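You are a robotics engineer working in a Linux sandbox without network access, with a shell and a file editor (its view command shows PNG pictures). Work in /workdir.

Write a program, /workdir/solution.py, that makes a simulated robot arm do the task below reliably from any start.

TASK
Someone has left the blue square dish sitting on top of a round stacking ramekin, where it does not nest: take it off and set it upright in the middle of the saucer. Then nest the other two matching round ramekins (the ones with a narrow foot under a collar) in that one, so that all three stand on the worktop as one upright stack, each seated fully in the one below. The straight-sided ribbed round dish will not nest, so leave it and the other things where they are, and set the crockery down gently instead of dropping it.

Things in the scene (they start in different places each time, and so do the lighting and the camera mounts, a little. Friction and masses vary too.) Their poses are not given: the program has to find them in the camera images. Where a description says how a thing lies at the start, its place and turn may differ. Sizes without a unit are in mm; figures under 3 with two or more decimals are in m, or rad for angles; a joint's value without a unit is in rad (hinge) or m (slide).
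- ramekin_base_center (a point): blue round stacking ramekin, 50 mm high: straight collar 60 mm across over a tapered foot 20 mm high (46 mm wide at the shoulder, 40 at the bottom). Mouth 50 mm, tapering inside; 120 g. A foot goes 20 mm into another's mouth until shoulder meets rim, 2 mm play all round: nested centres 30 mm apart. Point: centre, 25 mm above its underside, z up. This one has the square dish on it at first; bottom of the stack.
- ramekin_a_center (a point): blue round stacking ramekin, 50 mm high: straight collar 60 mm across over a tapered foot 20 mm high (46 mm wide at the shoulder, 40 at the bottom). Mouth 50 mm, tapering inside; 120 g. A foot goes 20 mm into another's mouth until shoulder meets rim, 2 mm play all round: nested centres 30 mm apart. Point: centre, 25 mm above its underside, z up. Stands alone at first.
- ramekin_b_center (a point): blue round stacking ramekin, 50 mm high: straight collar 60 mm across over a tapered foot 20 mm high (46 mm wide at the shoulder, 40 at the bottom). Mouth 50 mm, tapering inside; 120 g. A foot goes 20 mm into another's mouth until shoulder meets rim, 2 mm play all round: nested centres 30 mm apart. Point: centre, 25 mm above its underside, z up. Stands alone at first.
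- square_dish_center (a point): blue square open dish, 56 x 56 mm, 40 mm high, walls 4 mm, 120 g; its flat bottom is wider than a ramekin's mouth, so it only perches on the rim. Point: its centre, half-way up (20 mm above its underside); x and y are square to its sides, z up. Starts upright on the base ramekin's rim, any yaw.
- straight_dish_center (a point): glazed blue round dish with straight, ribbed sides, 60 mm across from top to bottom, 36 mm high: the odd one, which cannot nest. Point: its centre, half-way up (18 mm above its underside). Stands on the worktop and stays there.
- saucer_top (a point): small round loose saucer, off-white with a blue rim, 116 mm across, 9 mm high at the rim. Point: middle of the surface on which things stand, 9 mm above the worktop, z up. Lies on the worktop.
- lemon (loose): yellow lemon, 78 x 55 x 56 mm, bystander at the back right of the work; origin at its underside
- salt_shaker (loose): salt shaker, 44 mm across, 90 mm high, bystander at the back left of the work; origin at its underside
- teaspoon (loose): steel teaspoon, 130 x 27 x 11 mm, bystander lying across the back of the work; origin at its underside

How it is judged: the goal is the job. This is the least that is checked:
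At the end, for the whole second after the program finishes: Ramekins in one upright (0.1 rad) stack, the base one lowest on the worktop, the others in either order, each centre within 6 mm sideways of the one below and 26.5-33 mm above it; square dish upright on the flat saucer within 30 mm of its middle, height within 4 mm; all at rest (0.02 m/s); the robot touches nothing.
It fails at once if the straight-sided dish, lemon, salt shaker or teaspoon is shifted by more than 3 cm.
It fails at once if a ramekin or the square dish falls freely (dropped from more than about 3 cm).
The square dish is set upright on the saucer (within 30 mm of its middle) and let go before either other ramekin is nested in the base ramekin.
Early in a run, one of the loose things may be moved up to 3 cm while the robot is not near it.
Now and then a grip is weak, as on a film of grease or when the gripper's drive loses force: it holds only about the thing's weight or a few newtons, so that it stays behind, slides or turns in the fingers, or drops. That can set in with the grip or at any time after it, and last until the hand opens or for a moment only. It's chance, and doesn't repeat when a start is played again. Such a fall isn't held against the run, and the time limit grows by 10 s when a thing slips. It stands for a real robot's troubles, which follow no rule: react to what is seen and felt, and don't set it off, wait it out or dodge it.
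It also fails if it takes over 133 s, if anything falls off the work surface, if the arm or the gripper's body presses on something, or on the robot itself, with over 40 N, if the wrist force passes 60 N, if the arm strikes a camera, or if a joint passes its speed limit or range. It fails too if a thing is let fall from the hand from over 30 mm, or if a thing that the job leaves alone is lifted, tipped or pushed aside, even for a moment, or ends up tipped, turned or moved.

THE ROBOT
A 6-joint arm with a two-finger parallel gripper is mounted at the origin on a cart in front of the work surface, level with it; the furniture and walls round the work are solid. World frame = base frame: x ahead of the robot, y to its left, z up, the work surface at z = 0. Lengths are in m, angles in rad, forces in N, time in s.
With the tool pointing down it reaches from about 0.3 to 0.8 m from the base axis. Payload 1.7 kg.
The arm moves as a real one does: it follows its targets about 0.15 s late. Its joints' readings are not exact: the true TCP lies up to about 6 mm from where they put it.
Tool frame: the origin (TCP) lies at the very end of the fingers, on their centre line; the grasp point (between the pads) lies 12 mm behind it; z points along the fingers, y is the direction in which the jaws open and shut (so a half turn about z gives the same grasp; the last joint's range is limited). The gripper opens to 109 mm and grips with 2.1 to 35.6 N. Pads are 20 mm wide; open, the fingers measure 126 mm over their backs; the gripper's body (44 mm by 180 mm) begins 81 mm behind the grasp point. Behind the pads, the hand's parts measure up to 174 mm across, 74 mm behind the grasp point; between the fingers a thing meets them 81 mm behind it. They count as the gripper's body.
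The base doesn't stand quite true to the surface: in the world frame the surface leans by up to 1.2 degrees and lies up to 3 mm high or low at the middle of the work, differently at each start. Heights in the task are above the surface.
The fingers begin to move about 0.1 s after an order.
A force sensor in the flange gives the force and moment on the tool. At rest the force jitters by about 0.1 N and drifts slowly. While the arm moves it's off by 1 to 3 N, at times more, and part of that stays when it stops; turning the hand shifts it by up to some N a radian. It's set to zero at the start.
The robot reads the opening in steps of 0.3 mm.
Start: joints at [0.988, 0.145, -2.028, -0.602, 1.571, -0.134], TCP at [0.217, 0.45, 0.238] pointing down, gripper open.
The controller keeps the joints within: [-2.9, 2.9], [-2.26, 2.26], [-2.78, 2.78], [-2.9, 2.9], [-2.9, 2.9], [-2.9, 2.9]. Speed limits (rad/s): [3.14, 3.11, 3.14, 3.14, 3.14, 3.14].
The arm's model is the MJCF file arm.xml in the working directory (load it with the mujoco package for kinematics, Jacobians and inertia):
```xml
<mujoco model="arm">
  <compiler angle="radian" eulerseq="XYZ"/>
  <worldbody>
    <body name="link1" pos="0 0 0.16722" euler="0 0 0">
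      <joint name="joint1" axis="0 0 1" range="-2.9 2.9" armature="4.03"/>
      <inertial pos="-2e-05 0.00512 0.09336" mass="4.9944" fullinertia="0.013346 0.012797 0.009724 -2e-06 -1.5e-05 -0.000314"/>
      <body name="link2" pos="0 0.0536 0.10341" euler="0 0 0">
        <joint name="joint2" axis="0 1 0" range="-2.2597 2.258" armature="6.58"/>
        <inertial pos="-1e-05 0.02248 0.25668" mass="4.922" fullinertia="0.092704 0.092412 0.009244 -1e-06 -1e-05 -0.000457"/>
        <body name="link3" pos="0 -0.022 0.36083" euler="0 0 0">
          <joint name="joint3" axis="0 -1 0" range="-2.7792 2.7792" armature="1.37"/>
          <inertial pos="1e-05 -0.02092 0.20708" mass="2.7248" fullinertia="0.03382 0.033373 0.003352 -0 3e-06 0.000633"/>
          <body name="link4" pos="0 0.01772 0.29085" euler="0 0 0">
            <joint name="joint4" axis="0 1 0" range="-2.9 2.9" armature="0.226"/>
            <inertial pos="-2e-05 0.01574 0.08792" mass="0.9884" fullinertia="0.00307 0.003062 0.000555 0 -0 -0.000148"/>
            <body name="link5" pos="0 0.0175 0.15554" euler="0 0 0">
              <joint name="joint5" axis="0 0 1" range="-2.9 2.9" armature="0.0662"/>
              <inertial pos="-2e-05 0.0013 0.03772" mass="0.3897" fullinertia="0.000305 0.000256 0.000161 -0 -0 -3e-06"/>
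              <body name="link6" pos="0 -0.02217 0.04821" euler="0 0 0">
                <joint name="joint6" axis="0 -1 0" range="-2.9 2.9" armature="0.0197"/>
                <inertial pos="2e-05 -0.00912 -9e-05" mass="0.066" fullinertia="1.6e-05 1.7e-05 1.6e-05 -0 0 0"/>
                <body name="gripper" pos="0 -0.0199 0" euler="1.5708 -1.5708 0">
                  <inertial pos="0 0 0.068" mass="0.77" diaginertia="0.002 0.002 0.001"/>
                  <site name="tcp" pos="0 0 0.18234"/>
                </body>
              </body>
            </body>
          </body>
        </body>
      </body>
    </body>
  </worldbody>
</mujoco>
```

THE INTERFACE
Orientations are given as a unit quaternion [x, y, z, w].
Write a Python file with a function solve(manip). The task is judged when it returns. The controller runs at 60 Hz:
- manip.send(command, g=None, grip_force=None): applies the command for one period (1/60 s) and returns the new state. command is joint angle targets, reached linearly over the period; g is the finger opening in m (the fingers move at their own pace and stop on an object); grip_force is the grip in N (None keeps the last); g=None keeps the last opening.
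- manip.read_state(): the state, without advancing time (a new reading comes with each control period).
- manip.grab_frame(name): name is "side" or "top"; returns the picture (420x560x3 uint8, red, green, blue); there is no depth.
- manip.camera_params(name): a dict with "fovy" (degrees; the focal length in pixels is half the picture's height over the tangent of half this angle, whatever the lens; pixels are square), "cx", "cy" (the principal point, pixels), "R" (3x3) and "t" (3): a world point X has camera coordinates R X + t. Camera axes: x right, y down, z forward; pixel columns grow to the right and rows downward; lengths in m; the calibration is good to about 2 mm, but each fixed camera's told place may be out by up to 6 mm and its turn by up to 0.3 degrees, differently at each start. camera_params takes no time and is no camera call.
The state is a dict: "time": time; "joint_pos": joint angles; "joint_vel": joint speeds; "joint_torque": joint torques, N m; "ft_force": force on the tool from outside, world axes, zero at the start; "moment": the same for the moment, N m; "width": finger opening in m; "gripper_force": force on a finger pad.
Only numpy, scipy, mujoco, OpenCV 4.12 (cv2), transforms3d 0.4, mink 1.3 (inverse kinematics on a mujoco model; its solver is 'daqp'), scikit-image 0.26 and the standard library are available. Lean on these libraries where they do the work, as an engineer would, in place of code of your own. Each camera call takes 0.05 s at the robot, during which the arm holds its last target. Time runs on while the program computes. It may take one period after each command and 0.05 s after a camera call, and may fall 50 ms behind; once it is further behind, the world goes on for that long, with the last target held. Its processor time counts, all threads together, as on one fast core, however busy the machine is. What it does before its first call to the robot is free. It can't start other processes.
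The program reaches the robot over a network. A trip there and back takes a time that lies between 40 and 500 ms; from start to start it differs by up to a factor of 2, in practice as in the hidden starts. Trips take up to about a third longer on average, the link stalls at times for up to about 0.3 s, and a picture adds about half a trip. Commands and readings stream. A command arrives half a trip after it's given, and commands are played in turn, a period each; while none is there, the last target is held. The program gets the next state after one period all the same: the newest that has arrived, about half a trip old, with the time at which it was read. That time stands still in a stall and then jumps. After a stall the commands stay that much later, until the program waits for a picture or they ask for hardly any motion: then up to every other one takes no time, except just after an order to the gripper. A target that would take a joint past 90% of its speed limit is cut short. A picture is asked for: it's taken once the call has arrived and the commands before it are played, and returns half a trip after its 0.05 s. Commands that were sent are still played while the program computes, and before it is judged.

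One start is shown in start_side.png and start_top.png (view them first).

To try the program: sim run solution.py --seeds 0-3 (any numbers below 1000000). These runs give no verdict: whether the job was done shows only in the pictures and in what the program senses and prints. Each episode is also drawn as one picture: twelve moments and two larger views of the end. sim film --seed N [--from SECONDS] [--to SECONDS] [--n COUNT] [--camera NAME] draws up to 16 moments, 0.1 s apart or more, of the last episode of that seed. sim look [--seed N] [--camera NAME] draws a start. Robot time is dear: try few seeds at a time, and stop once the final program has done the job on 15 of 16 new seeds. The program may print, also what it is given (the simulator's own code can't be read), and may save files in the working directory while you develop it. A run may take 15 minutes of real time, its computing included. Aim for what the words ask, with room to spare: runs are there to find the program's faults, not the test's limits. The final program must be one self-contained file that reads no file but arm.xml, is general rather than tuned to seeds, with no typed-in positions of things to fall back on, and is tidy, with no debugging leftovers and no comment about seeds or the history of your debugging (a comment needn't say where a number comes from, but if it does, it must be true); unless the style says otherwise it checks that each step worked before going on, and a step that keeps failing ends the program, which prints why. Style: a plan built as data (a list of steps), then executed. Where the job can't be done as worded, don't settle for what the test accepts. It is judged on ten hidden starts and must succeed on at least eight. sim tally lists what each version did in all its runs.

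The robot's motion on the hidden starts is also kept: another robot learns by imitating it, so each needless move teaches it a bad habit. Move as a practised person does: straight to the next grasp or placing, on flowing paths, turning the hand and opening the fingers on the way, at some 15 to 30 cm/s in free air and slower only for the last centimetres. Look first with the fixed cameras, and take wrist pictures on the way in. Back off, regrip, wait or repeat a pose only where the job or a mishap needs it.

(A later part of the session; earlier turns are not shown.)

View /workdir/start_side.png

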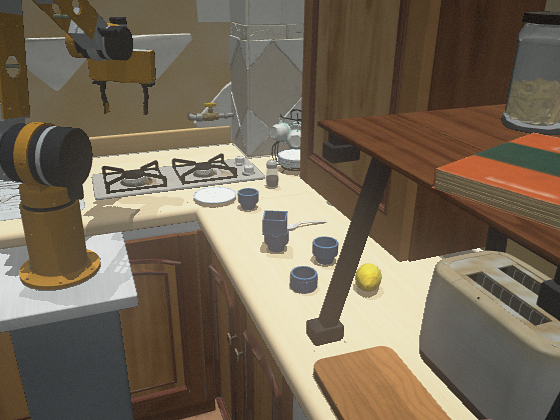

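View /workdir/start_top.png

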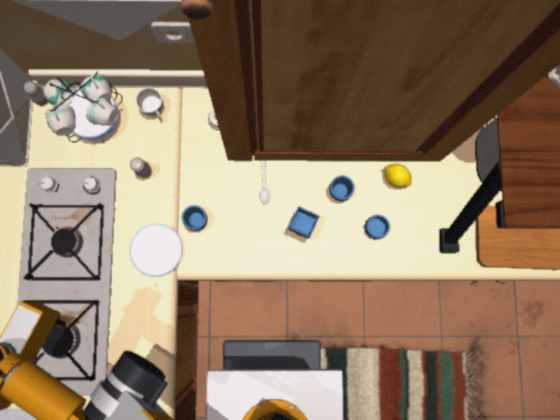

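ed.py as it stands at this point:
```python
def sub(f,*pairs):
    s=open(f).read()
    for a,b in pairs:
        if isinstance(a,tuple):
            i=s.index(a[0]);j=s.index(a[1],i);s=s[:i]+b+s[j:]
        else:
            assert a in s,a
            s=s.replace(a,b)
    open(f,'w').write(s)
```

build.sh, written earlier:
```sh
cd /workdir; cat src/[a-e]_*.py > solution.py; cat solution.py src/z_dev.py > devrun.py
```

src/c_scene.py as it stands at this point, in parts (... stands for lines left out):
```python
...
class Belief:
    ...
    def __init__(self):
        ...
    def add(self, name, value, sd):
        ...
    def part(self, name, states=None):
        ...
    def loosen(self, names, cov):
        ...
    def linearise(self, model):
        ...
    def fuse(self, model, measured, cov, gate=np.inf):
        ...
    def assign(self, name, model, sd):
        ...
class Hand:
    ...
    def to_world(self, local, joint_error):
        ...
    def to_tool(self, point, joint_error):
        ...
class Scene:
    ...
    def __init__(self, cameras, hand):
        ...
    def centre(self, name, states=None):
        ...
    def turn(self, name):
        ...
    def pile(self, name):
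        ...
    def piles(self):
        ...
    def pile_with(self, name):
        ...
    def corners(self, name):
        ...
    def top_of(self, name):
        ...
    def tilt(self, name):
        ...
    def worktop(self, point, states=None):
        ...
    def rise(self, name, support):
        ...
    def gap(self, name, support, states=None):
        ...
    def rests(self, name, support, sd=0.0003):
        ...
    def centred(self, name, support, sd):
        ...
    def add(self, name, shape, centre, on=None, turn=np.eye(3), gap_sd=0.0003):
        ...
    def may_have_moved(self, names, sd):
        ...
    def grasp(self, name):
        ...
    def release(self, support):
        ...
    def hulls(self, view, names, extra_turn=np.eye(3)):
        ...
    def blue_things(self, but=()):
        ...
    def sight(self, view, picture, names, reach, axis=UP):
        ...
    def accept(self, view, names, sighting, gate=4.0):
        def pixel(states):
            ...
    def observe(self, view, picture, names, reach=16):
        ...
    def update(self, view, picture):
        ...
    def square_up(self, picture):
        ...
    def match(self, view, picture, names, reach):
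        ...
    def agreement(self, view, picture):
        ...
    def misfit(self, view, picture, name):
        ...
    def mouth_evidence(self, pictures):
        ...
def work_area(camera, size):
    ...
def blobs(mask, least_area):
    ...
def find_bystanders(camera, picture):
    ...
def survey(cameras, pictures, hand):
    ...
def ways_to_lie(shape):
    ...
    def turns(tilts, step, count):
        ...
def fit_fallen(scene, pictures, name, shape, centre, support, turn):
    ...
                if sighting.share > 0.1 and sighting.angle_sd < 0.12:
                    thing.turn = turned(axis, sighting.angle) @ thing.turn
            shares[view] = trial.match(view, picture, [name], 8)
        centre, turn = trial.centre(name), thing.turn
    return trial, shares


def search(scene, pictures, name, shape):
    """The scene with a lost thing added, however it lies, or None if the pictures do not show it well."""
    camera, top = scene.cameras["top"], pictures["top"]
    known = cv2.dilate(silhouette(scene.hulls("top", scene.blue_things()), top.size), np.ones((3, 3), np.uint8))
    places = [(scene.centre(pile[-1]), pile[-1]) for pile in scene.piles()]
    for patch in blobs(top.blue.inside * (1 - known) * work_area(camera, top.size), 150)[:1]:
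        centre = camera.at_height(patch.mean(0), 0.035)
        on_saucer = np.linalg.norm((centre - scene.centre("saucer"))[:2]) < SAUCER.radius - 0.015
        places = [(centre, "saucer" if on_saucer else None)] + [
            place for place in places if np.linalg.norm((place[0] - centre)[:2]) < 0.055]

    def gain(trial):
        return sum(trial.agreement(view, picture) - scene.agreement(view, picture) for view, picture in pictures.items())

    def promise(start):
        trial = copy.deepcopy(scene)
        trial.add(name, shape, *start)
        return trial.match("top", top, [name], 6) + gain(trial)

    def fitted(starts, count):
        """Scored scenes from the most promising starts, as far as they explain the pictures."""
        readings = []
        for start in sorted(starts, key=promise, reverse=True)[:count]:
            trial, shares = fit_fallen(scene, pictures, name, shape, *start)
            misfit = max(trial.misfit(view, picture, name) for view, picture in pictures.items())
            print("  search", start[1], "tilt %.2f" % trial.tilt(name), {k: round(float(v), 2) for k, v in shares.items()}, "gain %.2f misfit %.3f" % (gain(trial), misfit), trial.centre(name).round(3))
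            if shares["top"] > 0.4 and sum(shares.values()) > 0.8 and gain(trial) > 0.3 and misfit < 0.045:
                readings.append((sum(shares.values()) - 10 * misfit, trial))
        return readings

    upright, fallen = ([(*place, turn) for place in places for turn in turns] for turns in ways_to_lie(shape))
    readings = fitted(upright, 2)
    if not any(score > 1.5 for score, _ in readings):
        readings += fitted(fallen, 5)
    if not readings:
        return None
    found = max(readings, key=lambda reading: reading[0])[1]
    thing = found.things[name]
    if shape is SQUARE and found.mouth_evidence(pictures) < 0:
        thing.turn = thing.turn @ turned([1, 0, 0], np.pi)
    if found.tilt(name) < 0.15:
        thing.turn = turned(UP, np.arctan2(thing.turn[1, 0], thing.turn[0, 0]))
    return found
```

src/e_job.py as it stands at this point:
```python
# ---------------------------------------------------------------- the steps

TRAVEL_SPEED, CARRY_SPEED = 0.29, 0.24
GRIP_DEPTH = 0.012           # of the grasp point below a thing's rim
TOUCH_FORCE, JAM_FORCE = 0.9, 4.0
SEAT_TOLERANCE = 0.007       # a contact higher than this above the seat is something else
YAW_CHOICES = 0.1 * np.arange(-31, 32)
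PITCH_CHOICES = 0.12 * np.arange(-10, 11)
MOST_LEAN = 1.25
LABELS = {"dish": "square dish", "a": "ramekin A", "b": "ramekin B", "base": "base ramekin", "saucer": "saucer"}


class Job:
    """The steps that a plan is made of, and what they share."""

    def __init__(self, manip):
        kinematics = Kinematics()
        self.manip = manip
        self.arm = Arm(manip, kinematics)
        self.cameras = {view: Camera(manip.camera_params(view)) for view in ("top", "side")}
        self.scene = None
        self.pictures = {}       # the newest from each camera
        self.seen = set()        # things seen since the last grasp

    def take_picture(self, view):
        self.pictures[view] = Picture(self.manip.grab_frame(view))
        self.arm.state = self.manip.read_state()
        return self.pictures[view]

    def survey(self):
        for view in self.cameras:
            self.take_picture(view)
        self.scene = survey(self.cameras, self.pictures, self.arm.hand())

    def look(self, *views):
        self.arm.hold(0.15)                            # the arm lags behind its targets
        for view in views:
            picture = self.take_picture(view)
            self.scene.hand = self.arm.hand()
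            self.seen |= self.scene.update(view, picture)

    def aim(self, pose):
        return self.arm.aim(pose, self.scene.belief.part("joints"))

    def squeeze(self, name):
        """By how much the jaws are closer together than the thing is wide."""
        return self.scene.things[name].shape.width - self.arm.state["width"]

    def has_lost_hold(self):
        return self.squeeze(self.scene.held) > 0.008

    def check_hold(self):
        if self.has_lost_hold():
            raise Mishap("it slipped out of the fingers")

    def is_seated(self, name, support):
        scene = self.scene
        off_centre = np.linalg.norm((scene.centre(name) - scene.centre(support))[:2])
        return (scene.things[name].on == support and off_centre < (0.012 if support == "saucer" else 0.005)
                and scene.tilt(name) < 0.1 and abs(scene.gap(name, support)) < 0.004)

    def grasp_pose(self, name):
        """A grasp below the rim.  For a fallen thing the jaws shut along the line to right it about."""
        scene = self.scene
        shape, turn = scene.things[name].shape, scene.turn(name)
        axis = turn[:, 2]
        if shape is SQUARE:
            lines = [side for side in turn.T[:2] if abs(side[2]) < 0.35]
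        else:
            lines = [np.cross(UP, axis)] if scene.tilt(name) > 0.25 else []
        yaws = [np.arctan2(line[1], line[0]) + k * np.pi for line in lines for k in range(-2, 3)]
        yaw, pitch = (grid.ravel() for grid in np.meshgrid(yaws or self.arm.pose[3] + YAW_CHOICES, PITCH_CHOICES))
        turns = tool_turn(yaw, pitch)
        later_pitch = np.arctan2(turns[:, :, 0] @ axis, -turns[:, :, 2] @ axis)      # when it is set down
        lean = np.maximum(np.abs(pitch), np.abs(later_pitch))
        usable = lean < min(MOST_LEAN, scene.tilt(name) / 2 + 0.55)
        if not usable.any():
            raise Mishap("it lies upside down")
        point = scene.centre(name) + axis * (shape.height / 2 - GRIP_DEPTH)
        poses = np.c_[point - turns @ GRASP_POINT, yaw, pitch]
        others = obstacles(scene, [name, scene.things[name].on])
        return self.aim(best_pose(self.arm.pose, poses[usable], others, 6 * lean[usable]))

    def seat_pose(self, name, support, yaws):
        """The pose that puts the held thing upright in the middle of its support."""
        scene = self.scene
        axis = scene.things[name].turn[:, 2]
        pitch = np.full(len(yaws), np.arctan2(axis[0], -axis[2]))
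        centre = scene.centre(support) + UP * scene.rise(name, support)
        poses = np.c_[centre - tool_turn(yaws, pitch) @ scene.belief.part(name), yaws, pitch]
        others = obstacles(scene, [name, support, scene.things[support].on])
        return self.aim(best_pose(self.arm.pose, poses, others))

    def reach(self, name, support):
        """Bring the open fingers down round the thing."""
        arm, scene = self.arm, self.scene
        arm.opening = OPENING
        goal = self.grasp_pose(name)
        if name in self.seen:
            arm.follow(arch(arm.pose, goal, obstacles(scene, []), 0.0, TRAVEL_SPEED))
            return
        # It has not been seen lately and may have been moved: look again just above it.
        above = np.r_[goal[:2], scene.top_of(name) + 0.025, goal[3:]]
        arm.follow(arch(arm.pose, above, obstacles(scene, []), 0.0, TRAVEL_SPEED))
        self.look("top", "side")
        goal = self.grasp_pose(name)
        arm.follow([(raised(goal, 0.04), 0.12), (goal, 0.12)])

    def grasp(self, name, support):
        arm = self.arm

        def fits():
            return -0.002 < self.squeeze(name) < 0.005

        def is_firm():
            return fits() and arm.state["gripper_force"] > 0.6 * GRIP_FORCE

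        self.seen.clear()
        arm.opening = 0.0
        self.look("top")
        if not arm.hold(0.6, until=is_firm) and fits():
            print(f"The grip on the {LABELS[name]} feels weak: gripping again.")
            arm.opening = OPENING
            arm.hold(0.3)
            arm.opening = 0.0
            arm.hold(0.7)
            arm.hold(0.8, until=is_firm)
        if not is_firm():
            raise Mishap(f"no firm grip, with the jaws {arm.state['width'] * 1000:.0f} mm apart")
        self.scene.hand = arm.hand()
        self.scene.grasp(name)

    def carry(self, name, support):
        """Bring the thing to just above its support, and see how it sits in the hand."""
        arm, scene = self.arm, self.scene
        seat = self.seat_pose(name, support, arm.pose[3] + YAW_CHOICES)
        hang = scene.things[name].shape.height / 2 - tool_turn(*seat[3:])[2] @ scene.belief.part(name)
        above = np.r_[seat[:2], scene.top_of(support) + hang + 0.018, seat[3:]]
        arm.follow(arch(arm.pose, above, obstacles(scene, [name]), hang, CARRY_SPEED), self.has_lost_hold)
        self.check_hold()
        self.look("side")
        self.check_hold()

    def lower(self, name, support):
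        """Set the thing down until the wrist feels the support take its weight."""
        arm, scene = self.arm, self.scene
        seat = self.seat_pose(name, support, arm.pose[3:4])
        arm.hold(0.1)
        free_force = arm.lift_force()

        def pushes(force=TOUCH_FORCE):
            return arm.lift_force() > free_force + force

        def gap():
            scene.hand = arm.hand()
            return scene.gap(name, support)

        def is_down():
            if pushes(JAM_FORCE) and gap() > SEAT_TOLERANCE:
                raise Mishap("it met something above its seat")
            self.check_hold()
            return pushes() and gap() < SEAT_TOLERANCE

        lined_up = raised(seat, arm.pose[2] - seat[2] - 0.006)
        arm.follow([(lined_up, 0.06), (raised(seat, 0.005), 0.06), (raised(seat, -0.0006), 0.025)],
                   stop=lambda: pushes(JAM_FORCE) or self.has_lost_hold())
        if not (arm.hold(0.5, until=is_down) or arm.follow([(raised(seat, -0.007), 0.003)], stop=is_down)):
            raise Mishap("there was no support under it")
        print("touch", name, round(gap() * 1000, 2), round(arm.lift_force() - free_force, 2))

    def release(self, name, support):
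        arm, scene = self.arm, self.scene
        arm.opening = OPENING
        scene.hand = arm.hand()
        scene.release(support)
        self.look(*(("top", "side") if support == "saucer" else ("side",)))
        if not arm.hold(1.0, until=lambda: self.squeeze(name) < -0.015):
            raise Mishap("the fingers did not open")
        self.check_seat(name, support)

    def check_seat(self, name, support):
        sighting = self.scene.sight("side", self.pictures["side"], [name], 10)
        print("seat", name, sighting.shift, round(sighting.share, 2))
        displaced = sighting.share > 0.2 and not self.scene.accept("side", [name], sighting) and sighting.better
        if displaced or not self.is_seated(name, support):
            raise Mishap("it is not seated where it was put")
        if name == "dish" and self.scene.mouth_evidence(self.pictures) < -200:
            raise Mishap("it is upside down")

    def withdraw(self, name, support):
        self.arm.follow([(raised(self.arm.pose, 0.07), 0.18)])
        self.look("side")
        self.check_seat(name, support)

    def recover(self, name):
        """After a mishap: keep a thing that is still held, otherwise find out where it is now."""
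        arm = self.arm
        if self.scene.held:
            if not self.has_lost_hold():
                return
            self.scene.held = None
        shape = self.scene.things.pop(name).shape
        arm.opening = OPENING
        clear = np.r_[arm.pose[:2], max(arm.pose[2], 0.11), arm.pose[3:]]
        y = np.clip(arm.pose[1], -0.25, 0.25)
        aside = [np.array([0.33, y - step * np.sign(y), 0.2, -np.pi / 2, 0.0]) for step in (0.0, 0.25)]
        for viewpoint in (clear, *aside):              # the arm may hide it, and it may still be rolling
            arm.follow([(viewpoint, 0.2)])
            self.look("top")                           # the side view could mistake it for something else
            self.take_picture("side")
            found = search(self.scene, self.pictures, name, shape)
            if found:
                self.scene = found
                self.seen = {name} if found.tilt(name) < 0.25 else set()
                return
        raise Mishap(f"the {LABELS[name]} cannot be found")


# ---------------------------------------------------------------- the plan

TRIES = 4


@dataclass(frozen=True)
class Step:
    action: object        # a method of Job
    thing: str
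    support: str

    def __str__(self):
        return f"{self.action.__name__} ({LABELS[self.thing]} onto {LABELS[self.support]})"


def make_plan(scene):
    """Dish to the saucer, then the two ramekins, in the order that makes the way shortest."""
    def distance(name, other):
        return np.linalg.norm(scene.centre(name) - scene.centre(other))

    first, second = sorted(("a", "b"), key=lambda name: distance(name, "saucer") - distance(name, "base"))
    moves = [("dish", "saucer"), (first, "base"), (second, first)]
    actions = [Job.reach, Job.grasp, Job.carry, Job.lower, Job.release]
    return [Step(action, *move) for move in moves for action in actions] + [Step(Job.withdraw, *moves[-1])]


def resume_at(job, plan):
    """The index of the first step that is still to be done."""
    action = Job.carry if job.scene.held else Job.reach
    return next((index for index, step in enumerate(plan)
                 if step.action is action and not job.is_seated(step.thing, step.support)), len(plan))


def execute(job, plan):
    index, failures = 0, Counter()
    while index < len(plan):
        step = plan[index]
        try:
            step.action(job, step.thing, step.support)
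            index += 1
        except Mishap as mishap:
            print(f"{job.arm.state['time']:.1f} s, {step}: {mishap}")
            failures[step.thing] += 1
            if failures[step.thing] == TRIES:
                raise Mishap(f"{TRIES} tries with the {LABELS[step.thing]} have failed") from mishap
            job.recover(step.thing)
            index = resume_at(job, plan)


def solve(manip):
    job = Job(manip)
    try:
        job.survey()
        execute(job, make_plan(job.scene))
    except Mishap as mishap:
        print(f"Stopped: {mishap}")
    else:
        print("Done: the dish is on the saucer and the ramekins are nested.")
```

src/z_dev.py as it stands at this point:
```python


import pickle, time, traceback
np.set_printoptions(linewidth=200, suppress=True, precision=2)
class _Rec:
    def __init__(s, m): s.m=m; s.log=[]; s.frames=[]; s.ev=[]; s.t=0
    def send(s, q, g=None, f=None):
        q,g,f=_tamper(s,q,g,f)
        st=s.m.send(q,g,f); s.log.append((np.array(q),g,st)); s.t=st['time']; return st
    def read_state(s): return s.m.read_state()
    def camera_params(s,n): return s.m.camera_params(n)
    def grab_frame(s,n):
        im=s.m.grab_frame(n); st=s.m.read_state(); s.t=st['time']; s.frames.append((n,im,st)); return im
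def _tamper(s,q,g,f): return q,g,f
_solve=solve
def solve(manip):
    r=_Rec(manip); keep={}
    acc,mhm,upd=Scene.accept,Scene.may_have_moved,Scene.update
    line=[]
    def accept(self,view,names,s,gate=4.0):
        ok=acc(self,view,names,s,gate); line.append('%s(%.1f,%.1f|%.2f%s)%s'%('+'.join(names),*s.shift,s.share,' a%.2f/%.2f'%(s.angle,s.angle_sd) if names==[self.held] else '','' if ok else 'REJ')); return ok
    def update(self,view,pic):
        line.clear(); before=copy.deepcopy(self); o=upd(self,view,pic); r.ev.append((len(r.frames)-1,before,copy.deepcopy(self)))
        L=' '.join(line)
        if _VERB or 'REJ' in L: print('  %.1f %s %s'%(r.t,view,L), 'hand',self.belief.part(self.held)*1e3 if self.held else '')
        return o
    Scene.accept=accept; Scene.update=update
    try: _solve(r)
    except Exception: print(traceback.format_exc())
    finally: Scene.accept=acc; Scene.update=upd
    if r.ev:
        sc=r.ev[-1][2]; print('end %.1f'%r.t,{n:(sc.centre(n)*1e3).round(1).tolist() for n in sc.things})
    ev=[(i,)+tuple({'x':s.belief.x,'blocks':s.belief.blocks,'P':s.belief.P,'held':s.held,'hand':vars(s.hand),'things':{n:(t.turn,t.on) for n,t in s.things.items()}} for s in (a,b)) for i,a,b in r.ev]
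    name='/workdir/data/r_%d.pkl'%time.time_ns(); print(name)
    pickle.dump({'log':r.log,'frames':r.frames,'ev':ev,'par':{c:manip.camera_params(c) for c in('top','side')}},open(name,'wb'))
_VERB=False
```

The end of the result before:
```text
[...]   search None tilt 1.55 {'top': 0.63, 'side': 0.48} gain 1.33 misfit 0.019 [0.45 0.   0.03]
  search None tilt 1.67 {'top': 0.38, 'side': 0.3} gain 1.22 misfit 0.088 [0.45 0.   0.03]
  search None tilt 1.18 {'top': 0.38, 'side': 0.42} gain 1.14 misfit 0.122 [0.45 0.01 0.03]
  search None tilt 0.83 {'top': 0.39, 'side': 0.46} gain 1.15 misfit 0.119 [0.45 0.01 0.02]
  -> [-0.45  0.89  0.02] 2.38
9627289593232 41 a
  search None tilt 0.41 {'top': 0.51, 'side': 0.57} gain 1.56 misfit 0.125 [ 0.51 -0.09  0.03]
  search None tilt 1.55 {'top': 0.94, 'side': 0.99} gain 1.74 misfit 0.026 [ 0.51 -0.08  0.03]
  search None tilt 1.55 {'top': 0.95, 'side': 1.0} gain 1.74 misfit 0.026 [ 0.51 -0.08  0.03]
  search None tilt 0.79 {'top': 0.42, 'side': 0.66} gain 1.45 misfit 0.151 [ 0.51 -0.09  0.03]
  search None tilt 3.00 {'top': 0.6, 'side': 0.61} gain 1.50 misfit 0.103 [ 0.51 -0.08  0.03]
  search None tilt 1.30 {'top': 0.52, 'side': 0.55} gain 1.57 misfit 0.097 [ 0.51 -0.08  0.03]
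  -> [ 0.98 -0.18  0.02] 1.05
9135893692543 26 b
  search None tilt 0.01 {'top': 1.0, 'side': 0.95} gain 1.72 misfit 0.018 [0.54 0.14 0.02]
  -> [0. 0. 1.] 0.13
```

```bash
cd /workdir; python - <<'E'
from ed import sub
sub('src/c_scene.py',
("""            if shares["top"] > 0.4 and sum(shares.values()) > 0.8 and gain(trial) > 0.3 and misfit < 0.045:
                readings.append((sum(shares.values()) - 10 * misfit, trial))
""","""            score = sum(shares.values()) - 12 * misfit + 0.15 * (trial.tilt(name) < 0.15)
            if score > 0.7 and shares["top"] > 0.4 and gain(trial) > 0.3:
                readings.append((score, trial))
"""),("score > 1.5 for","score > 1.3 for"))
E
sed -i 's/                print("   mouth.*//' src/c_scene.py; sh build.sh; sim run droprun.py --seeds 20-23 | grep -v "REJ\|^    seat"
```

```text
seed 20: ran (44.03 s, 3.21 s of it while the program computed)
  peaks (forces smoothed over 0.04 s; joint_speed as a share of its limit): {'wrist_N': 14.45, 'joint_speed': 0.43}
  printed:
    touch dish 0.07 7.05
    touch a -1.13 8.19
    forced drop b after 1.8166666666666667 dist 0.33
    31.2 s, carry (ramekin B onto ramekin A): it slipped out of the fingers
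      search a tilt 0.77 {'top': 0.17, 'side': 0.29} gain 0.90 misfit 0.036 [ 0.49 -0.31  0.1 ]
      search dish tilt 0.23 {'top': 0.49, 'side': 0.0} gain -0.56 misfit 0.434 [0.44 0.22 0.05]
      search a tilt 0.69 {'top': 0.18, 'side': 0.29} gain 0.86 misfit 0.042 [ 0.49 -0.31  0.1 ]
      search a tilt 1.30 {'top': 0.19, 'side': 0.27} gain 0.87 misfit 0.040 [ 0.49 -0.32  0.1 ]
      search a tilt 0.64 {'top': 0.23, 'side': 0.0} gain 0.70 misfit 0.096 [ 0.49 -0.3   0.1 ]
      search a tilt 0.83 {'top': 0.0, 'side': 0.29} gain 0.85 misfit 0.037 [ 0.5  -0.31  0.1 ]
      search a tilt 1.25 {'top': 0.23, 'side': 0.0} gain 0.66 misfit 0.131 [ 0.49 -0.32  0.09]
      search a tilt 0.23 {'top': 0.5, 'side': 0.25} gain 1.02 misfit 0.030 [ 0.5  -0.32  0.1 ]
      search dish tilt 1.20 {'top': 0.57, 'side': 0.0} gain -0.22 misfit 0.121 [0.44 0.22 0.05]
      search a tilt 0.71 {'top': 0.6, 'side': 0.32} gain 1.02 misfit 0.026 [ 0.49 -0.32  0.1 ]
      search a tilt 0.71 {'top': 0.6, 'side': 0.31} gain 1.01 misfit 0.026 [ 0.49 -0.32  0.1 ]
      search a tilt 0.70 {'top': 0.6, 'side': 0.33} gain 1.02 misfit 0.026 [ 0.49 -0.32  0.1 ]
      search a tilt 0.67 {'top': 0.43, 'side': 0.24} gain 0.94 misfit 0.051 [ 0.5  -0.32  0.1 ]
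      search a tilt 0.58 {'top': 0.38, 'side': 0.23} gain 0.91 misfit 0.042 [ 0.49 -0.32  0.1 ]
      search a tilt 0.71 {'top': 0.6, 'side': 0.31} gain 0.94 misfit 0.066 [ 0.49 -0.32  0.1 ]
      search ribbed tilt 0.49 {'top': 0.52, 'side': 0.0} gain -0.90 misfit 0.697 [ 0.51 -0.16  0.05]
      search a tilt 0.71 {'top': 0.61, 'side': 0.31} gain 0.94 misfit 0.066 [ 0.49 -0.32  0.1 ]
      search a tilt 0.69 {'top': 0.6, 'side': 0.3} gain 0.93 misfit 0.066 [ 0.49 -0.32  0.1 ]
      search a tilt 0.68 {'top': 0.42, 'side': 0.24} gain 0.85 misfit 0.071 [ 0.5  -0.32  0.1 ]
      search a tilt 0.78 {'top': 0.54, 'side': 0.18} gain 0.77 misfit 0.102 [ 0.49 -0.32  0.11]
      search a tilt 0.61 {'top': 0.39, 'side': 0.24} gain 0.85 misfit 0.072 [ 0.49 -0.32  0.1 ]
    Stopped: the ramekin B cannot be found
    end 41.0 {'base': [499.8, -328.3, 27.4], 'dish': [442.3, 220.2, 23.2], 'saucer': [440.9, 220.8, -1.9], 'a': [500.0, -329.3, 57.4], 'ribbed': [516.2, -165.0, 18.2]}
    /workdir/data/r_1799220105910472295.pkl
seed 21: ran (46.99 s, 5.14 s of it while the program computed)
  peaks (forces smoothed over 0.04 s; joint_speed as a share of its limit): {'wrist_N': 11.81, 'joint_speed': 0.75}
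  printed:
    touch dish 0.41 1.17
    forced drop b after 1.0 dist 0.13
    15.7 s, carry (ramekin B onto base ramekin): it slipped out of the fingers
      search base tilt 0.16 {'top': 0.0, 'side': 0.48} gain 0.61 misfit 0.200 [0.47 0.   0.07]
      search dish tilt 0.23 {'top': 0.49, 'side': 0.0} gain -0.56 misfit 0.452 [0.48 0.22 0.06]
      search base tilt 0.60 {'top': 0.0, 'side': 0.46} gain 0.69 misfit 0.130 [ 0.48 -0.01  0.07]
      search base tilt 0.60 {'top': 0.0, 'side': 0.44} gain 0.69 misfit 0.128 [ 0.48 -0.01  0.07]
      search base tilt 1.59 {'top': 0.0, 'side': 0.58} gain 0.67 misfit 0.182 [ 0.48 -0.    0.07]
      search base tilt 0.42 {'top': 0.0, 'side': 0.4} gain 0.73 misfit 0.132 [ 0.48 -0.01  0.07]
      search base tilt 0.64 {'top': 0.0, 'side': 0.56} gain 0.70 misfit 0.128 [ 0.48 -0.01  0.07]
      search base tilt 0.17 {'top': 1.0, 'side': 0.46} gain 0.75 misfit 0.031 [ 0.47 -0.01  0.07]
      search dish tilt 0.27 {'top': 0.57, 'side': 0.44} gain -0.11 misfit 0.367 [0.48 0.23 0.03]
      search base tilt 0.76 {'top': 1.0, 'side': 0.68} gain 0.73 misfit 0.006 [ 0.48 -0.01  0.07]
      search base tilt 0.71 {'top': 1.0, 'side': 0.7} gain 0.72 misfit 0.005 [ 0.48 -0.01  0.07]
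      search base tilt 0.42 {'top': 1.0, 'side': 0.35} gain 0.53 misfit 0.199 [ 0.47 -0.01  0.06]
      search base tilt 0.70 {'top': 1.0, 'side': 0.71} gain 0.71 misfit 0.005 [ 0.48 -0.01  0.07]
      search base tilt 0.17 {'top': 1.0, 'side': 0.5} gain 0.73 misfit 0.030 [ 0.47 -0.01  0.07]
    touch b 1.63 0.97
    forced drop a after 0.7833333333333333 dist 0.25
    35.1 s, carry (ramekin A onto ramekin B): it slipped out of the fingers
      search ribbed tilt 0.13 {'top': 0.69, 'side': 0.0} gain -0.53 misfit 0.693 [ 0.55 -0.16  0.04]
      search dish tilt 0.25 {'top': 0.58, 'side': 0.0} gain -0.55 misfit 0.396 [0.48 0.22 0.06]
      search ribbed tilt 2.92 {'top': 0.74, 'side': 0.2} gain -0.31 misfit 0.547 [ 0.56 -0.16  0.04]
      search dish tilt 2.33 {'top': 0.53, 'side': 0.47} gain -0.19 misfit 0.078 [0.48 0.22 0.04]
      search dish tilt 1.65 {'top': 0.77, 'side': 0.6} gain -0.06 misfit 0.042 [0.48 0.23 0.03]
      search dish tilt 1.76 {'top': 0.81, 'side': 0.74} gain -0.05 misfit 0.052 [0.48 0.23 0.03]
      search dish tilt 1.26 {'top': 0.74, 'side': 0.63} gain -0.09 misfit 0.036 [0.48 0.23 0.03]
      search None tilt 0.82 {'top': 0.33, 'side': 0.0} gain 1.70 misfit 0.134 [ 0.52 -0.12  0.03]
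      search None tilt 1.55 {'top': 0.71, 'side': 0.79} gain 2.03 misfit 0.006 [ 0.52 -0.12  0.03]
      search None tilt 1.52 {'top': 0.48, 'side': 0.48} gain 1.94 misfit 0.052 [ 0.52 -0.12  0.03]
      search None tilt 1.66 {'top': 0.37, 'side': 0.4} gain 1.80 misfit 0.118 [ 0.52 -0.12  0.03]
      search None tilt 1.78 {'top': 0.35, 'side': 0.39} gain 1.74 misfit 0.094 [ 0.52 -0.12  0.04]
      search None tilt 1.19 {'top': 0.44, 'side': 0.51} gain 1.81 misfit 0.098 [ 0.52 -0.12  0.03]
    40.0 s, reach (ramekin A onto ramekin B): there is no room for the hand
      search None tilt 0.49 {'top': 0.38, 'side': 0.6} gain 1.77 misfit 0.108 [ 0.52 -0.12  0.03]
      search None tilt 1.55 {'top': 0.72, 'side': 0.79} gain 2.02 misfit 0.006 [ 0.52 -0.12  0.03]
      search None tilt 1.51 {'top': 0.47, 'side': 0.51} gain 1.93 misfit 0.048 [ 0.52 -0.12  0.03]
      search None tilt 1.47 {'top': 0.37, 'side': 0.5} gain 1.91 misfit 0.051 [ 0.52 -0.12  0.04]
      search None tilt 1.61 {'top': 0.39, 'side': 0.43} gain 1.81 misfit 0.112 [ 0.52 -0.12  0.03]
      search None tilt 1.21 {'top': 0.41, 'side': 0.5} gain 1.82 misfit 0.100 [ 0.52 -0.12  0.03]
    42.2 s, reach (ramekin A onto ramekin B): there is no room for the hand
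      search None tilt 0.81 {'top': 0.24, 'side': 0.8} gain 1.76 misfit 0.161 [ 0.52 -0.12  0.03]
      search None tilt 1.55 {'top': 0.71, 'side': 0.78} gain 2.01 misfit 0.003 [ 0.52 -0.12  0.03]
      search None tilt 1.49 {'top': 0.48, 'side': 0.49} gain 1.92 misfit 0.051 [ 0.52 -0.12  0.03]
      search None tilt 1.56 {'top': 0.33, 'side': 0.38} gain 1.77 misfit 0.079 [ 0.52 -0.12  0.04]
      search None tilt 1.63 {'top': 0.37, 'side': 0.43} gain 1.82 misfit 0.109 [ 0.52 -0.12  0.03]
      search None tilt 1.15 {'top': 0.44, 'side': 0.55} gain 1.80 misfit 0.106 [ 0.52 -0.12  0.03]
    44.6 s, reach (ramekin A onto ramekin B): there is no room for the hand
    Stopped: 4 tries with the ramekin A have failed
    end 44.6 {'base': [477.6, -9.8, 26.4], 'dish': [482.8, 227.2, 28.1], 'saucer': [481.1, 225.4, 3.7], 'ribbed': [559.5, -165.5, 18.7], 'b': [477.1, -10.3, 56.4]}
    /workdir/data/r_1799220121687693523.pkl
seed 22: ran (38.39 s, 0.77 s of it while the program computed)
  peaks (forces smoothed over 0.04 s; joint_speed as a share of its limit): {'wrist_N': 15.87, 'joint_speed': 0.38}
  printed:
    forced drop dish after 1.5 dist 0.2
    touch dish 4.54 6.54
    forced drop b after 0.9333333333333333 dist 0.37
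    15.0 s, carry (ramekin B onto base ramekin): it slipped out of the fingers
      search None tilt 0.01 {'top': 0.84, 'side': 0.56} gain 1.53 misfit 0.164 [ 0.5  -0.    0.02]
      search None tilt 2.81 {'top': 0.83, 'side': 0.4} gain 1.44 misfit 0.187 [ 0.5  -0.    0.03]
      search None tilt 1.77 {'top': 0.46, 'side': 0.41} gain 1.52 misfit 0.162 [ 0.5  -0.    0.03]
      search None tilt 1.58 {'top': 0.58, 'side': 0.43} gain 1.51 misfit 0.187 [ 0.5  -0.    0.03]
      search None tilt 0.04 {'top': 0.83, 'side': 0.55} gain 1.53 misfit 0.161 [ 0.49 -0.    0.02]
      search None tilt 0.06 {'top': 0.7, 'side': 0.56} gain 1.51 misfit 0.166 [ 0.49 -0.    0.02]
      search None tilt 0.04 {'top': 0.84, 'side': 0.7} gain 2.00 misfit 0.014 [ 0.5  -0.    0.02]
    touch b 0.31 1.31
    touch a 0.94 1.51
    Done: the dish is on the saucer and the ramekins are nested.
    end 36.9 {'base': [444.1, -242.8, 23.8], 'dish': [556.6, -69.0, 26.0], 'saucer': [553.9, -71.7, 0.9], 'a': [444.5, -243.4, 83.7], 'ribbed': [443.6, 28.3, 15.5], 'b': [444.0, -243.0, 53.7]}
    /workdir/data/r_1799220089983364983.pkl
seed 23: ran (23.27 s, 2.19 s of it while the program computed)
  peaks (forces smoothed over 0.04 s; joint_speed as a share of its limit): {'wrist_N': 15.58, 'joint_speed': 0.46}
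  printed:
    forced drop dish after 1.8333333333333333 dist 0.34
    touch dish 4.02 8.66
    forced drop b after 1.1333333333333333 dist 0.23
    15.1 s, carry (ramekin B onto base ramekin): it slipped out of the fingers
      search None tilt 0.01 {'top': 1.0, 'side': 0.59} gain 1.76 misfit 0.075 [ 0.51 -0.12  0.02]
      search None tilt 3.11 {'top': 1.0, 'side': 1.0} gain 1.89 misfit 0.028 [ 0.51 -0.12  0.03]
      search None tilt 1.81 {'top': 0.59, 'side': 0.87} gain 1.76 misfit 0.108 [ 0.51 -0.11  0.03]
      search None tilt 2.13 {'top': 0.6, 'side': 0.0} gain 1.05 misfit 0.376 [ 0.51 -0.11  0.04]
      search None tilt 1.45 {'top': 0.63, 'side': 0.51} gain 1.93 misfit 0.052 [ 0.51 -0.12  0.02]
      search None tilt 1.27 {'top': 0.52, 'side': 0.0} gain 1.49 misfit 0.183 [ 0.51 -0.12  0.03]
    16.7 s, reach (ramekin B onto base ramekin): it lies upside down
      search None tilt 0.01 {'top': 1.0, 'side': 0.62} gain 1.75 misfit 0.079 [ 0.51 -0.12  0.02]
      search None tilt 3.11 {'top': 1.0, 'side': 1.0} gain 1.88 misfit 0.030 [ 0.51 -0.12  0.03]
      search None tilt 1.72 {'top': 0.57, 'side': 0.84} gain 1.82 misfit 0.074 [ 0.51 -0.11  0.03]
      search None tilt 2.14 {'top': 0.53, 'side': 0.0} gain 1.06 misfit 0.368 [ 0.51 -0.11  0.04]
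      search None tilt 1.48 {'top': 0.65, 'side': 0.56} gain 1.87 misfit 0.075 [ 0.51 -0.12  0.02]
      search None tilt 1.46 {'top': 0.64, 'side': 0.49} gain 1.91 misfit 0.057 [ 0.51 -0.12  0.02]
    18.7 s, reach (ramekin B onto base ramekin): it lies upside down
      search None tilt 0.01 {'top': 1.0, 'side': 0.61} gain 1.77 misfit 0.072 [ 0.51 -0.12  0.02]
      search None tilt 3.11 {'top': 1.0, 'side': 1.0} gain 1.89 misfit 0.030 [ 0.51 -0.12  0.03]
      search None tilt 1.72 {'top': 0.55, 'side': 0.85} gain 1.83 misfit 0.071 [ 0.51 -0.11  0.03]
      search None tilt 2.13 {'top': 0.6, 'side': 0.0} gain 1.06 misfit 0.379 [ 0.51 -0.11  0.04]
      search None tilt 1.45 {'top': 0.64, 'side': 0.51} gain 1.93 misfit 0.057 [ 0.51 -0.12  0.02]
      search None tilt 1.28 {'top': 0.52, 'side': 0.0} gain 1.48 misfit 0.186 [ 0.51 -0.12  0.03]
    20.8 s, reach (ramekin B onto base ramekin): it lies upside down
    Stopped: 4 tries with the ramekin B have failed
    end 20.8 {'base': [428.3, 48.8, 24.1], 'dish': [459.6, -297.8, 32.6], 'saucer': [455.7, -299.7, 7.8], 'a': [433.1, 285.2, 21.5], 'ribbed': [495.4, 171.6, 16.0]}
    /workdir/data/r_1799220025934658968.pkl
seed 20 drawn, picture: /workdir/pics/film_35_20.png
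seed 21 drawn, picture: /workdir/pics/film_35_21.png
seed 22 drawn, picture: /workdir/pics/film_35_22.png
seed 23 drawn, picture: /workdir/pics/film_35_23.png
4 run
```

```bash
cd /workdir; python - <<'E'
from ed import sub
sub('src/c_scene.py',("def search(scene, pictures, name, shape):","def search(scene, pictures, name, shape, least_score):"),("score > 0.7 and","score > least_score and"))
sub('src/e_job.py',("for viewpoint in (clear, *aside):              #","for viewpoint, least_score in zip((clear, *aside), (0.8, 0.6, 0.4)):   #"),("name, shape)\n            if found","name, shape, least_score)\n            if found"))
sub('src/z_dev.py',("    if r.ev:\n","""    run=0;last=None
    for q,g,st in r.log:
        weak=g==0 and 0.05<st['width']<0.0595 and st['gripper_force']<9
        run=run+1 if weak else 0
        if run==12: print('WEAK at %.1f force %.1f'%(st['time'],st['gripper_force']))
    if r.ev:
"""),("if _VERB or 'REJ' in L: print('  %.1f %s %s'%(r.t,view,L)","if _VERB or 'REJ' in L: print('  %.1f %s %s'%(r.t,view,L if _VERB else [x for x in line if 'REJ' in x])"))
E
sed -i 's/name,SQUARE if name==.dish. else RAMEKIN)/name,SQUARE if name=="dish" else RAMEKIN,.6)/' ts.py
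sh build.sh; sim run devrun.py --seeds 30-41 | grep -v "^    seat\|drawn\|printed:" | cut -c1-190
```

```text
seed 30: ran (26.67 s, 0.22 s of it while the program computed)
  peaks (forces smoothed over 0.04 s; joint_speed as a share of its limit): {'wrist_N': 7.53, 'joint_speed': 0.29}
      3.6 top ['saucer(-8.5,7.5|1.00)REJ'] hand 
    touch dish -0.25 0.93
    touch a 0.86 1.1
    touch b 0.69 1.15
    Done: the dish is on the saucer and the ramekins are nested.
    end 25.2 {'base': [539.7, 109.3, 22.9], 'dish': [482.1, 306.4, 24.7], 'saucer': [481.6, 306.1, 0.4], 'a': [539.6, 109.5, 52.9], 'b': [539.5, 109.4, 82.9], 'ribbed': [468.1, -285.3, 17.6]
    /workdir/data/r_1799220297112121971.pkl
seed 31: ran (36.24 s, 0.32 s of it while the program computed)
  peaks (forces smoothed over 0.04 s; joint_speed as a share of its limit): {'wrist_N': 8.11, 'joint_speed': 0.23}
      3.3 side ['saucer(1.4,-2.6|0.92)REJ'] hand 
    touch dish 1.49 1.64
    13.6 s, carry (ramekin B onto base ramekin): it slipped out of the fingers
      search None tilt 0.05 {'top': 0.89, 'side': 0.91} gain 2.06 misfit 0.009 [ 0.58 -0.13  0.02]
    touch b 0.68 1.5
    touch a 1.39 1.12
      34.8 side ['cap(-2.0,0.3|0.83)REJ'] hand 
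    Done: the dish is on the saucer and the ramekins are nested.
    WEAK at 12.6 force 5.3
    end 34.8 {'base': [411.5, 299.1, 23.4], 'dish': [566.0, 148.7, 29.4], 'saucer': [564.8, 148.0, 4.4], 'a': [411.3, 299.3, 84.0], 'ribbed': [449.3, -0.4, 15.6], 'b': [411.4, 299.2, 53.7]}
    /workdir/data/r_1799220343531184319.pkl
seed 32: ran (27.95 s, 0.19 s of it while the program computed)
  peaks (forces smoothed over 0.04 s; joint_speed as a share of its limit): {'wrist_N': 11.96, 'joint_speed': 0.22}
      3.5 top ['b(11.5,3.0|1.00)REJ'] hand 
    touch dish 0.54 0.96
    touch a 1.81 1.74
    touch b 0.48 1.23
    Done: the dish is on the saucer and the ramekins are nested.
    WEAK at 13.5 force 6.7
    end 26.4 {'base': [496.3, 125.8, 23.4], 'dish': [571.3, -141.8, 29.0], 'saucer': [568.8, -141.3, 3.6], 'a': [496.8, 125.9, 53.6], 'b': [496.9, 125.9, 83.6], 'ribbed': [446.5, 279.6, 16.8
    /workdir/data/r_1799220317920124989.pkl
seed 33: ran (30.31 s, 0.17 s of it while the program computed)
  peaks (forces smoothed over 0.04 s; joint_speed as a share of its limit): {'wrist_N': 6.96, 'joint_speed': 0.58}
      4.5 top ['b(-5.6,-3.2|1.00)REJ'] hand 
    touch dish -0.41 3.0
    touch a 1.01 1.51
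      23.1 top ['b(2.4,-9.7|0.24)REJ'] hand 
    touch b 1.1 1.54
    Done: the dish is on the saucer and the ramekins are nested.
    end 28.9 {'base': [457.8, -214.6, 23.3], 'dish': [580.2, -119.8, 25.4], 'saucer': [576.5, -119.8, 0.5], 'a': [458.7, -215.8, 53.0], 'b': [459.0, -215.9, 83.1], 'ribbed': [524.0, 123.1, 1
    /workdir/data/r_1799220311526343928.pkl
seed 34: ran (31.35 s, 0.16 s of it while the program computed)
  peaks (forces smoothed over 0.04 s; joint_speed as a share of its limit): {'wrist_N': 6.99, 'joint_speed': 0.28}
      4.5 top ['b(-5.7,5.2|0.99)REJ'] hand 
    touch dish -0.51 3.54
    touch b 0.22 1.05
    touch a 0.07 0.96
    Done: the dish is on the saucer and the ramekins are nested.
    end 29.8 {'base': [496.7, -131.1, 21.7], 'dish': [411.3, 296.1, 28.9], 'saucer': [411.5, 297.4, 3.8], 'a': [497.0, -131.5, 81.9], 'b': [497.0, -131.4, 52.0], 'ribbed': [449.7, 51.5, 16.1
    /workdir/data/r_1799220442593984504.pkl
seed 35: ran (28.76 s, 0.12 s of it while the program computed)
  peaks (forces smoothed over 0.04 s; joint_speed as a share of its limit): {'wrist_N': 9.79, 'joint_speed': 0.29}
      5.2 top ['a(-8.7,6.9|1.00)REJ'] hand 
    touch dish 1.01 1.25
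    touch a -0.13 0.97
    touch b 0.37 1.24
    Done: the dish is on the saucer and the ramekins are nested.
    end 27.2 {'base': [447.2, 286.7, 27.7], 'dish': [475.6, -153.9, 26.6], 'saucer': [472.9, -154.4, 1.8], 'a': [446.9, 287.1, 57.2], 'b': [447.1, 287.1, 87.2], 'ribbed': [462.8, -285.9, 14.
    /workdir/data/r_1799220442182815218.pkl
seed 36: ran (29.75 s, 0.13 s of it while the program computed)
  peaks (forces smoothed over 0.04 s; joint_speed as a share of its limit): {'wrist_N': 11.08, 'joint_speed': 0.31}
      4.4 top ['saucer(-7.7,6.5|1.00)REJ'] hand 
    touch dish 1.4 1.22
    touch b 0.7 1.38
    touch a 0.22 0.94
    Done: the dish is on the saucer and the ramekins are nested.
    WEAK at 7.0 force 3.2
    end 28.3 {'base': [526.3, -141.0, 26.1], 'dish': [470.4, -257.8, 31.8], 'saucer': [469.1, -257.3, 6.7], 'a': [527.5, -141.4, 86.5], 'b': [527.0, -141.2, 56.4], 'ribbed': [534.3, 174.6, 1
    /workdir/data/r_1799220468900915340.pkl
seed 37: ran (33.84 s, 0.22 s of it while the program computed)
  peaks (forces smoothed over 0.04 s; joint_speed as a share of its limit): {'wrist_N': 13.4, 'joint_speed': 0.28}
      4.8 top ['saucer(3.7,5.4|0.90)REJ'] hand 
    touch dish -1.57 10.72
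    touch a 0.25 0.91
    touch b 1.27 1.09
    Done: the dish is on the saucer and the ramekins are nested.
    end 32.4 {'base': [412.7, -286.7, 27.9], 'dish': [401.0, 239.8, 21.8], 'saucer': [399.6, 242.7, -2.7], 'a': [412.9, -287.3, 57.9], 'b': [412.5, -287.0, 88.2], 'ribbed': [456.4, 1.1, 15.8
    /workdir/data/r_1799220477207089039.pkl
seed 38: ran (33.07 s, 0.12 s of it while the program computed)
  peaks (forces smoothed over 0.04 s; joint_speed as a share of its limit): {'wrist_N': 6.26, 'joint_speed': 0.21}
      5.2 top ['a(3.8,-10.4|1.00)REJ'] hand 
    touch dish -0.2 0.92
    touch b 0.2 6.94
    touch a 0.37 0.9
    Done: the dish is on the saucer and the ramekins are nested.
    end 31.6 {'base': [420.8, 320.4, 18.6], 'dish': [502.6, 122.0, 25.3], 'saucer': [502.7, 120.3, 1.5], 'a': [420.7, 320.9, 78.5], 'b': [421.0, 320.8, 48.6], 'ribbed': [440.3, -7.1, 16.7]}
    /workdir/data/r_1799220593937399103.pkl
seed 39: ran (34.6 s, 0.23 s of it while the program computed)
  peaks (forces smoothed over 0.04 s; joint_speed as a share of its limit): {'wrist_N': 14.87, 'joint_speed': 0.23}
      5.7 top ['b(0.2,-7.9|1.00)REJ'] hand 
    touch dish -1.43 10.67
    touch b 1.64 1.82
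    touch a 1.3 0.97
    Done: the dish is on the saucer and the ramekins are nested.
    end 33.0 {'base': [393.3, 279.6, 26.9], 'dish': [492.9, 10.0, 28.1], 'saucer': [489.9, 9.9, 3.7], 'a': [393.8, 280.0, 88.4], 'b': [393.9, 279.9, 57.9], 'ribbed': [582.5, 161.3, 20.8]}
    /workdir/data/r_1799220611159630787.pkl
seed 40: ran (30.15 s, 0.07 s of it while the program computed)
  peaks (forces smoothed over 0.04 s; joint_speed as a share of its limit): {'wrist_N': 7.14, 'joint_speed': 0.26}
      4.7 top ['saucer(-4.5,8.9|1.00)REJ'] hand 
    touch dish 0.41 0.96
      17.7 side ['b(-0.2,2.3|0.50 a-0.02/0.02)REJ'] hand [-0.48  0.    7.9 ]
    touch b 1.53 1.03
    touch a 0.73 1.03
    Done: the dish is on the saucer and the ramekins are nested.
    end 28.7 {'base': [552.1, -137.4, 25.9], 'dish': [449.8, 259.5, 28.0], 'saucer': [449.5, 261.5, 3.1], 'a': [553.4, -137.9, 86.1], 'b': [552.9, -137.7, 55.9], 'ribbed': [507.6, 101.9, 17.
    /workdir/data/r_1799220638311615474.pkl
seed 41: ran (36.19 s, 0.78 s of it while the program computed)
  peaks (forces smoothed over 0.04 s; joint_speed as a share of its limit): {'wrist_N': 8.36, 'joint_speed': 0.29}
      4.8 side ['b(9.2,-1.8|0.25)REJ'] hand 
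      6.3 top ['b(0.0,-10.7|0.70)REJ'] hand 
    touch dish 0.94 1.18
    11.9 s, release (square dish onto saucer): it is upside down
      search saucer tilt 0.01 {'top': 0.34, 'side': 0.93} gain 1.31 misfit 0.051 [0.49 0.23 0.02]
      search saucer tilt 0.01 {'top': 0.34, 'side': 0.93} gain 1.31 misfit 0.051 [0.49 0.23 0.02]
      search saucer tilt 1.50 {'top': 0.37, 'side': 0.0} gain 1.10 misfit 0.228 [0.49 0.22 0.03]
      search saucer tilt 1.52 {'top': 0.39, 'side': 0.48} gain 1.04 misfit 0.210 [0.5  0.22 0.03]
      search saucer tilt 1.54 {'top': 0.36, 'side': 0.0} gain 1.11 misfit 0.221 [0.49 0.22 0.03]
      search saucer tilt 1.56 {'top': 0.38, 'side': 0.0} gain 1.03 misfit 0.256 [0.5  0.22 0.03]
      search saucer tilt 1.49 {'top': 0.36, 'side': 0.0} gain 1.10 misfit 0.227 [0.49 0.22 0.03]
      search saucer tilt 0.02 {'top': 0.94, 'side': 0.92} gain 2.07 misfit 0.047 [0.49 0.23 0.02]
      search saucer tilt 0.02 {'top': 0.94, 'side': 0.94} gain 2.04 misfit 0.047 [0.49 0.23 0.02]
    touch b -0.6 5.6
    touch a 0.97 1.69
    Done: the dish is on the saucer and the ramekins are nested.
    end 34.7 {'base': [443.7, -280.7, 28.2], 'saucer': [496.5, 224.6, -1.6], 'a': [444.4, -281.6, 88.0], 'ribbed': [410.5, 1.2, 15.6], 'b': [444.7, -281.4, 58.0], 'dish': [495.6, 223.9, 23.4
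    /workdir/data/r_1799220648841857612.pkl
12 run
```

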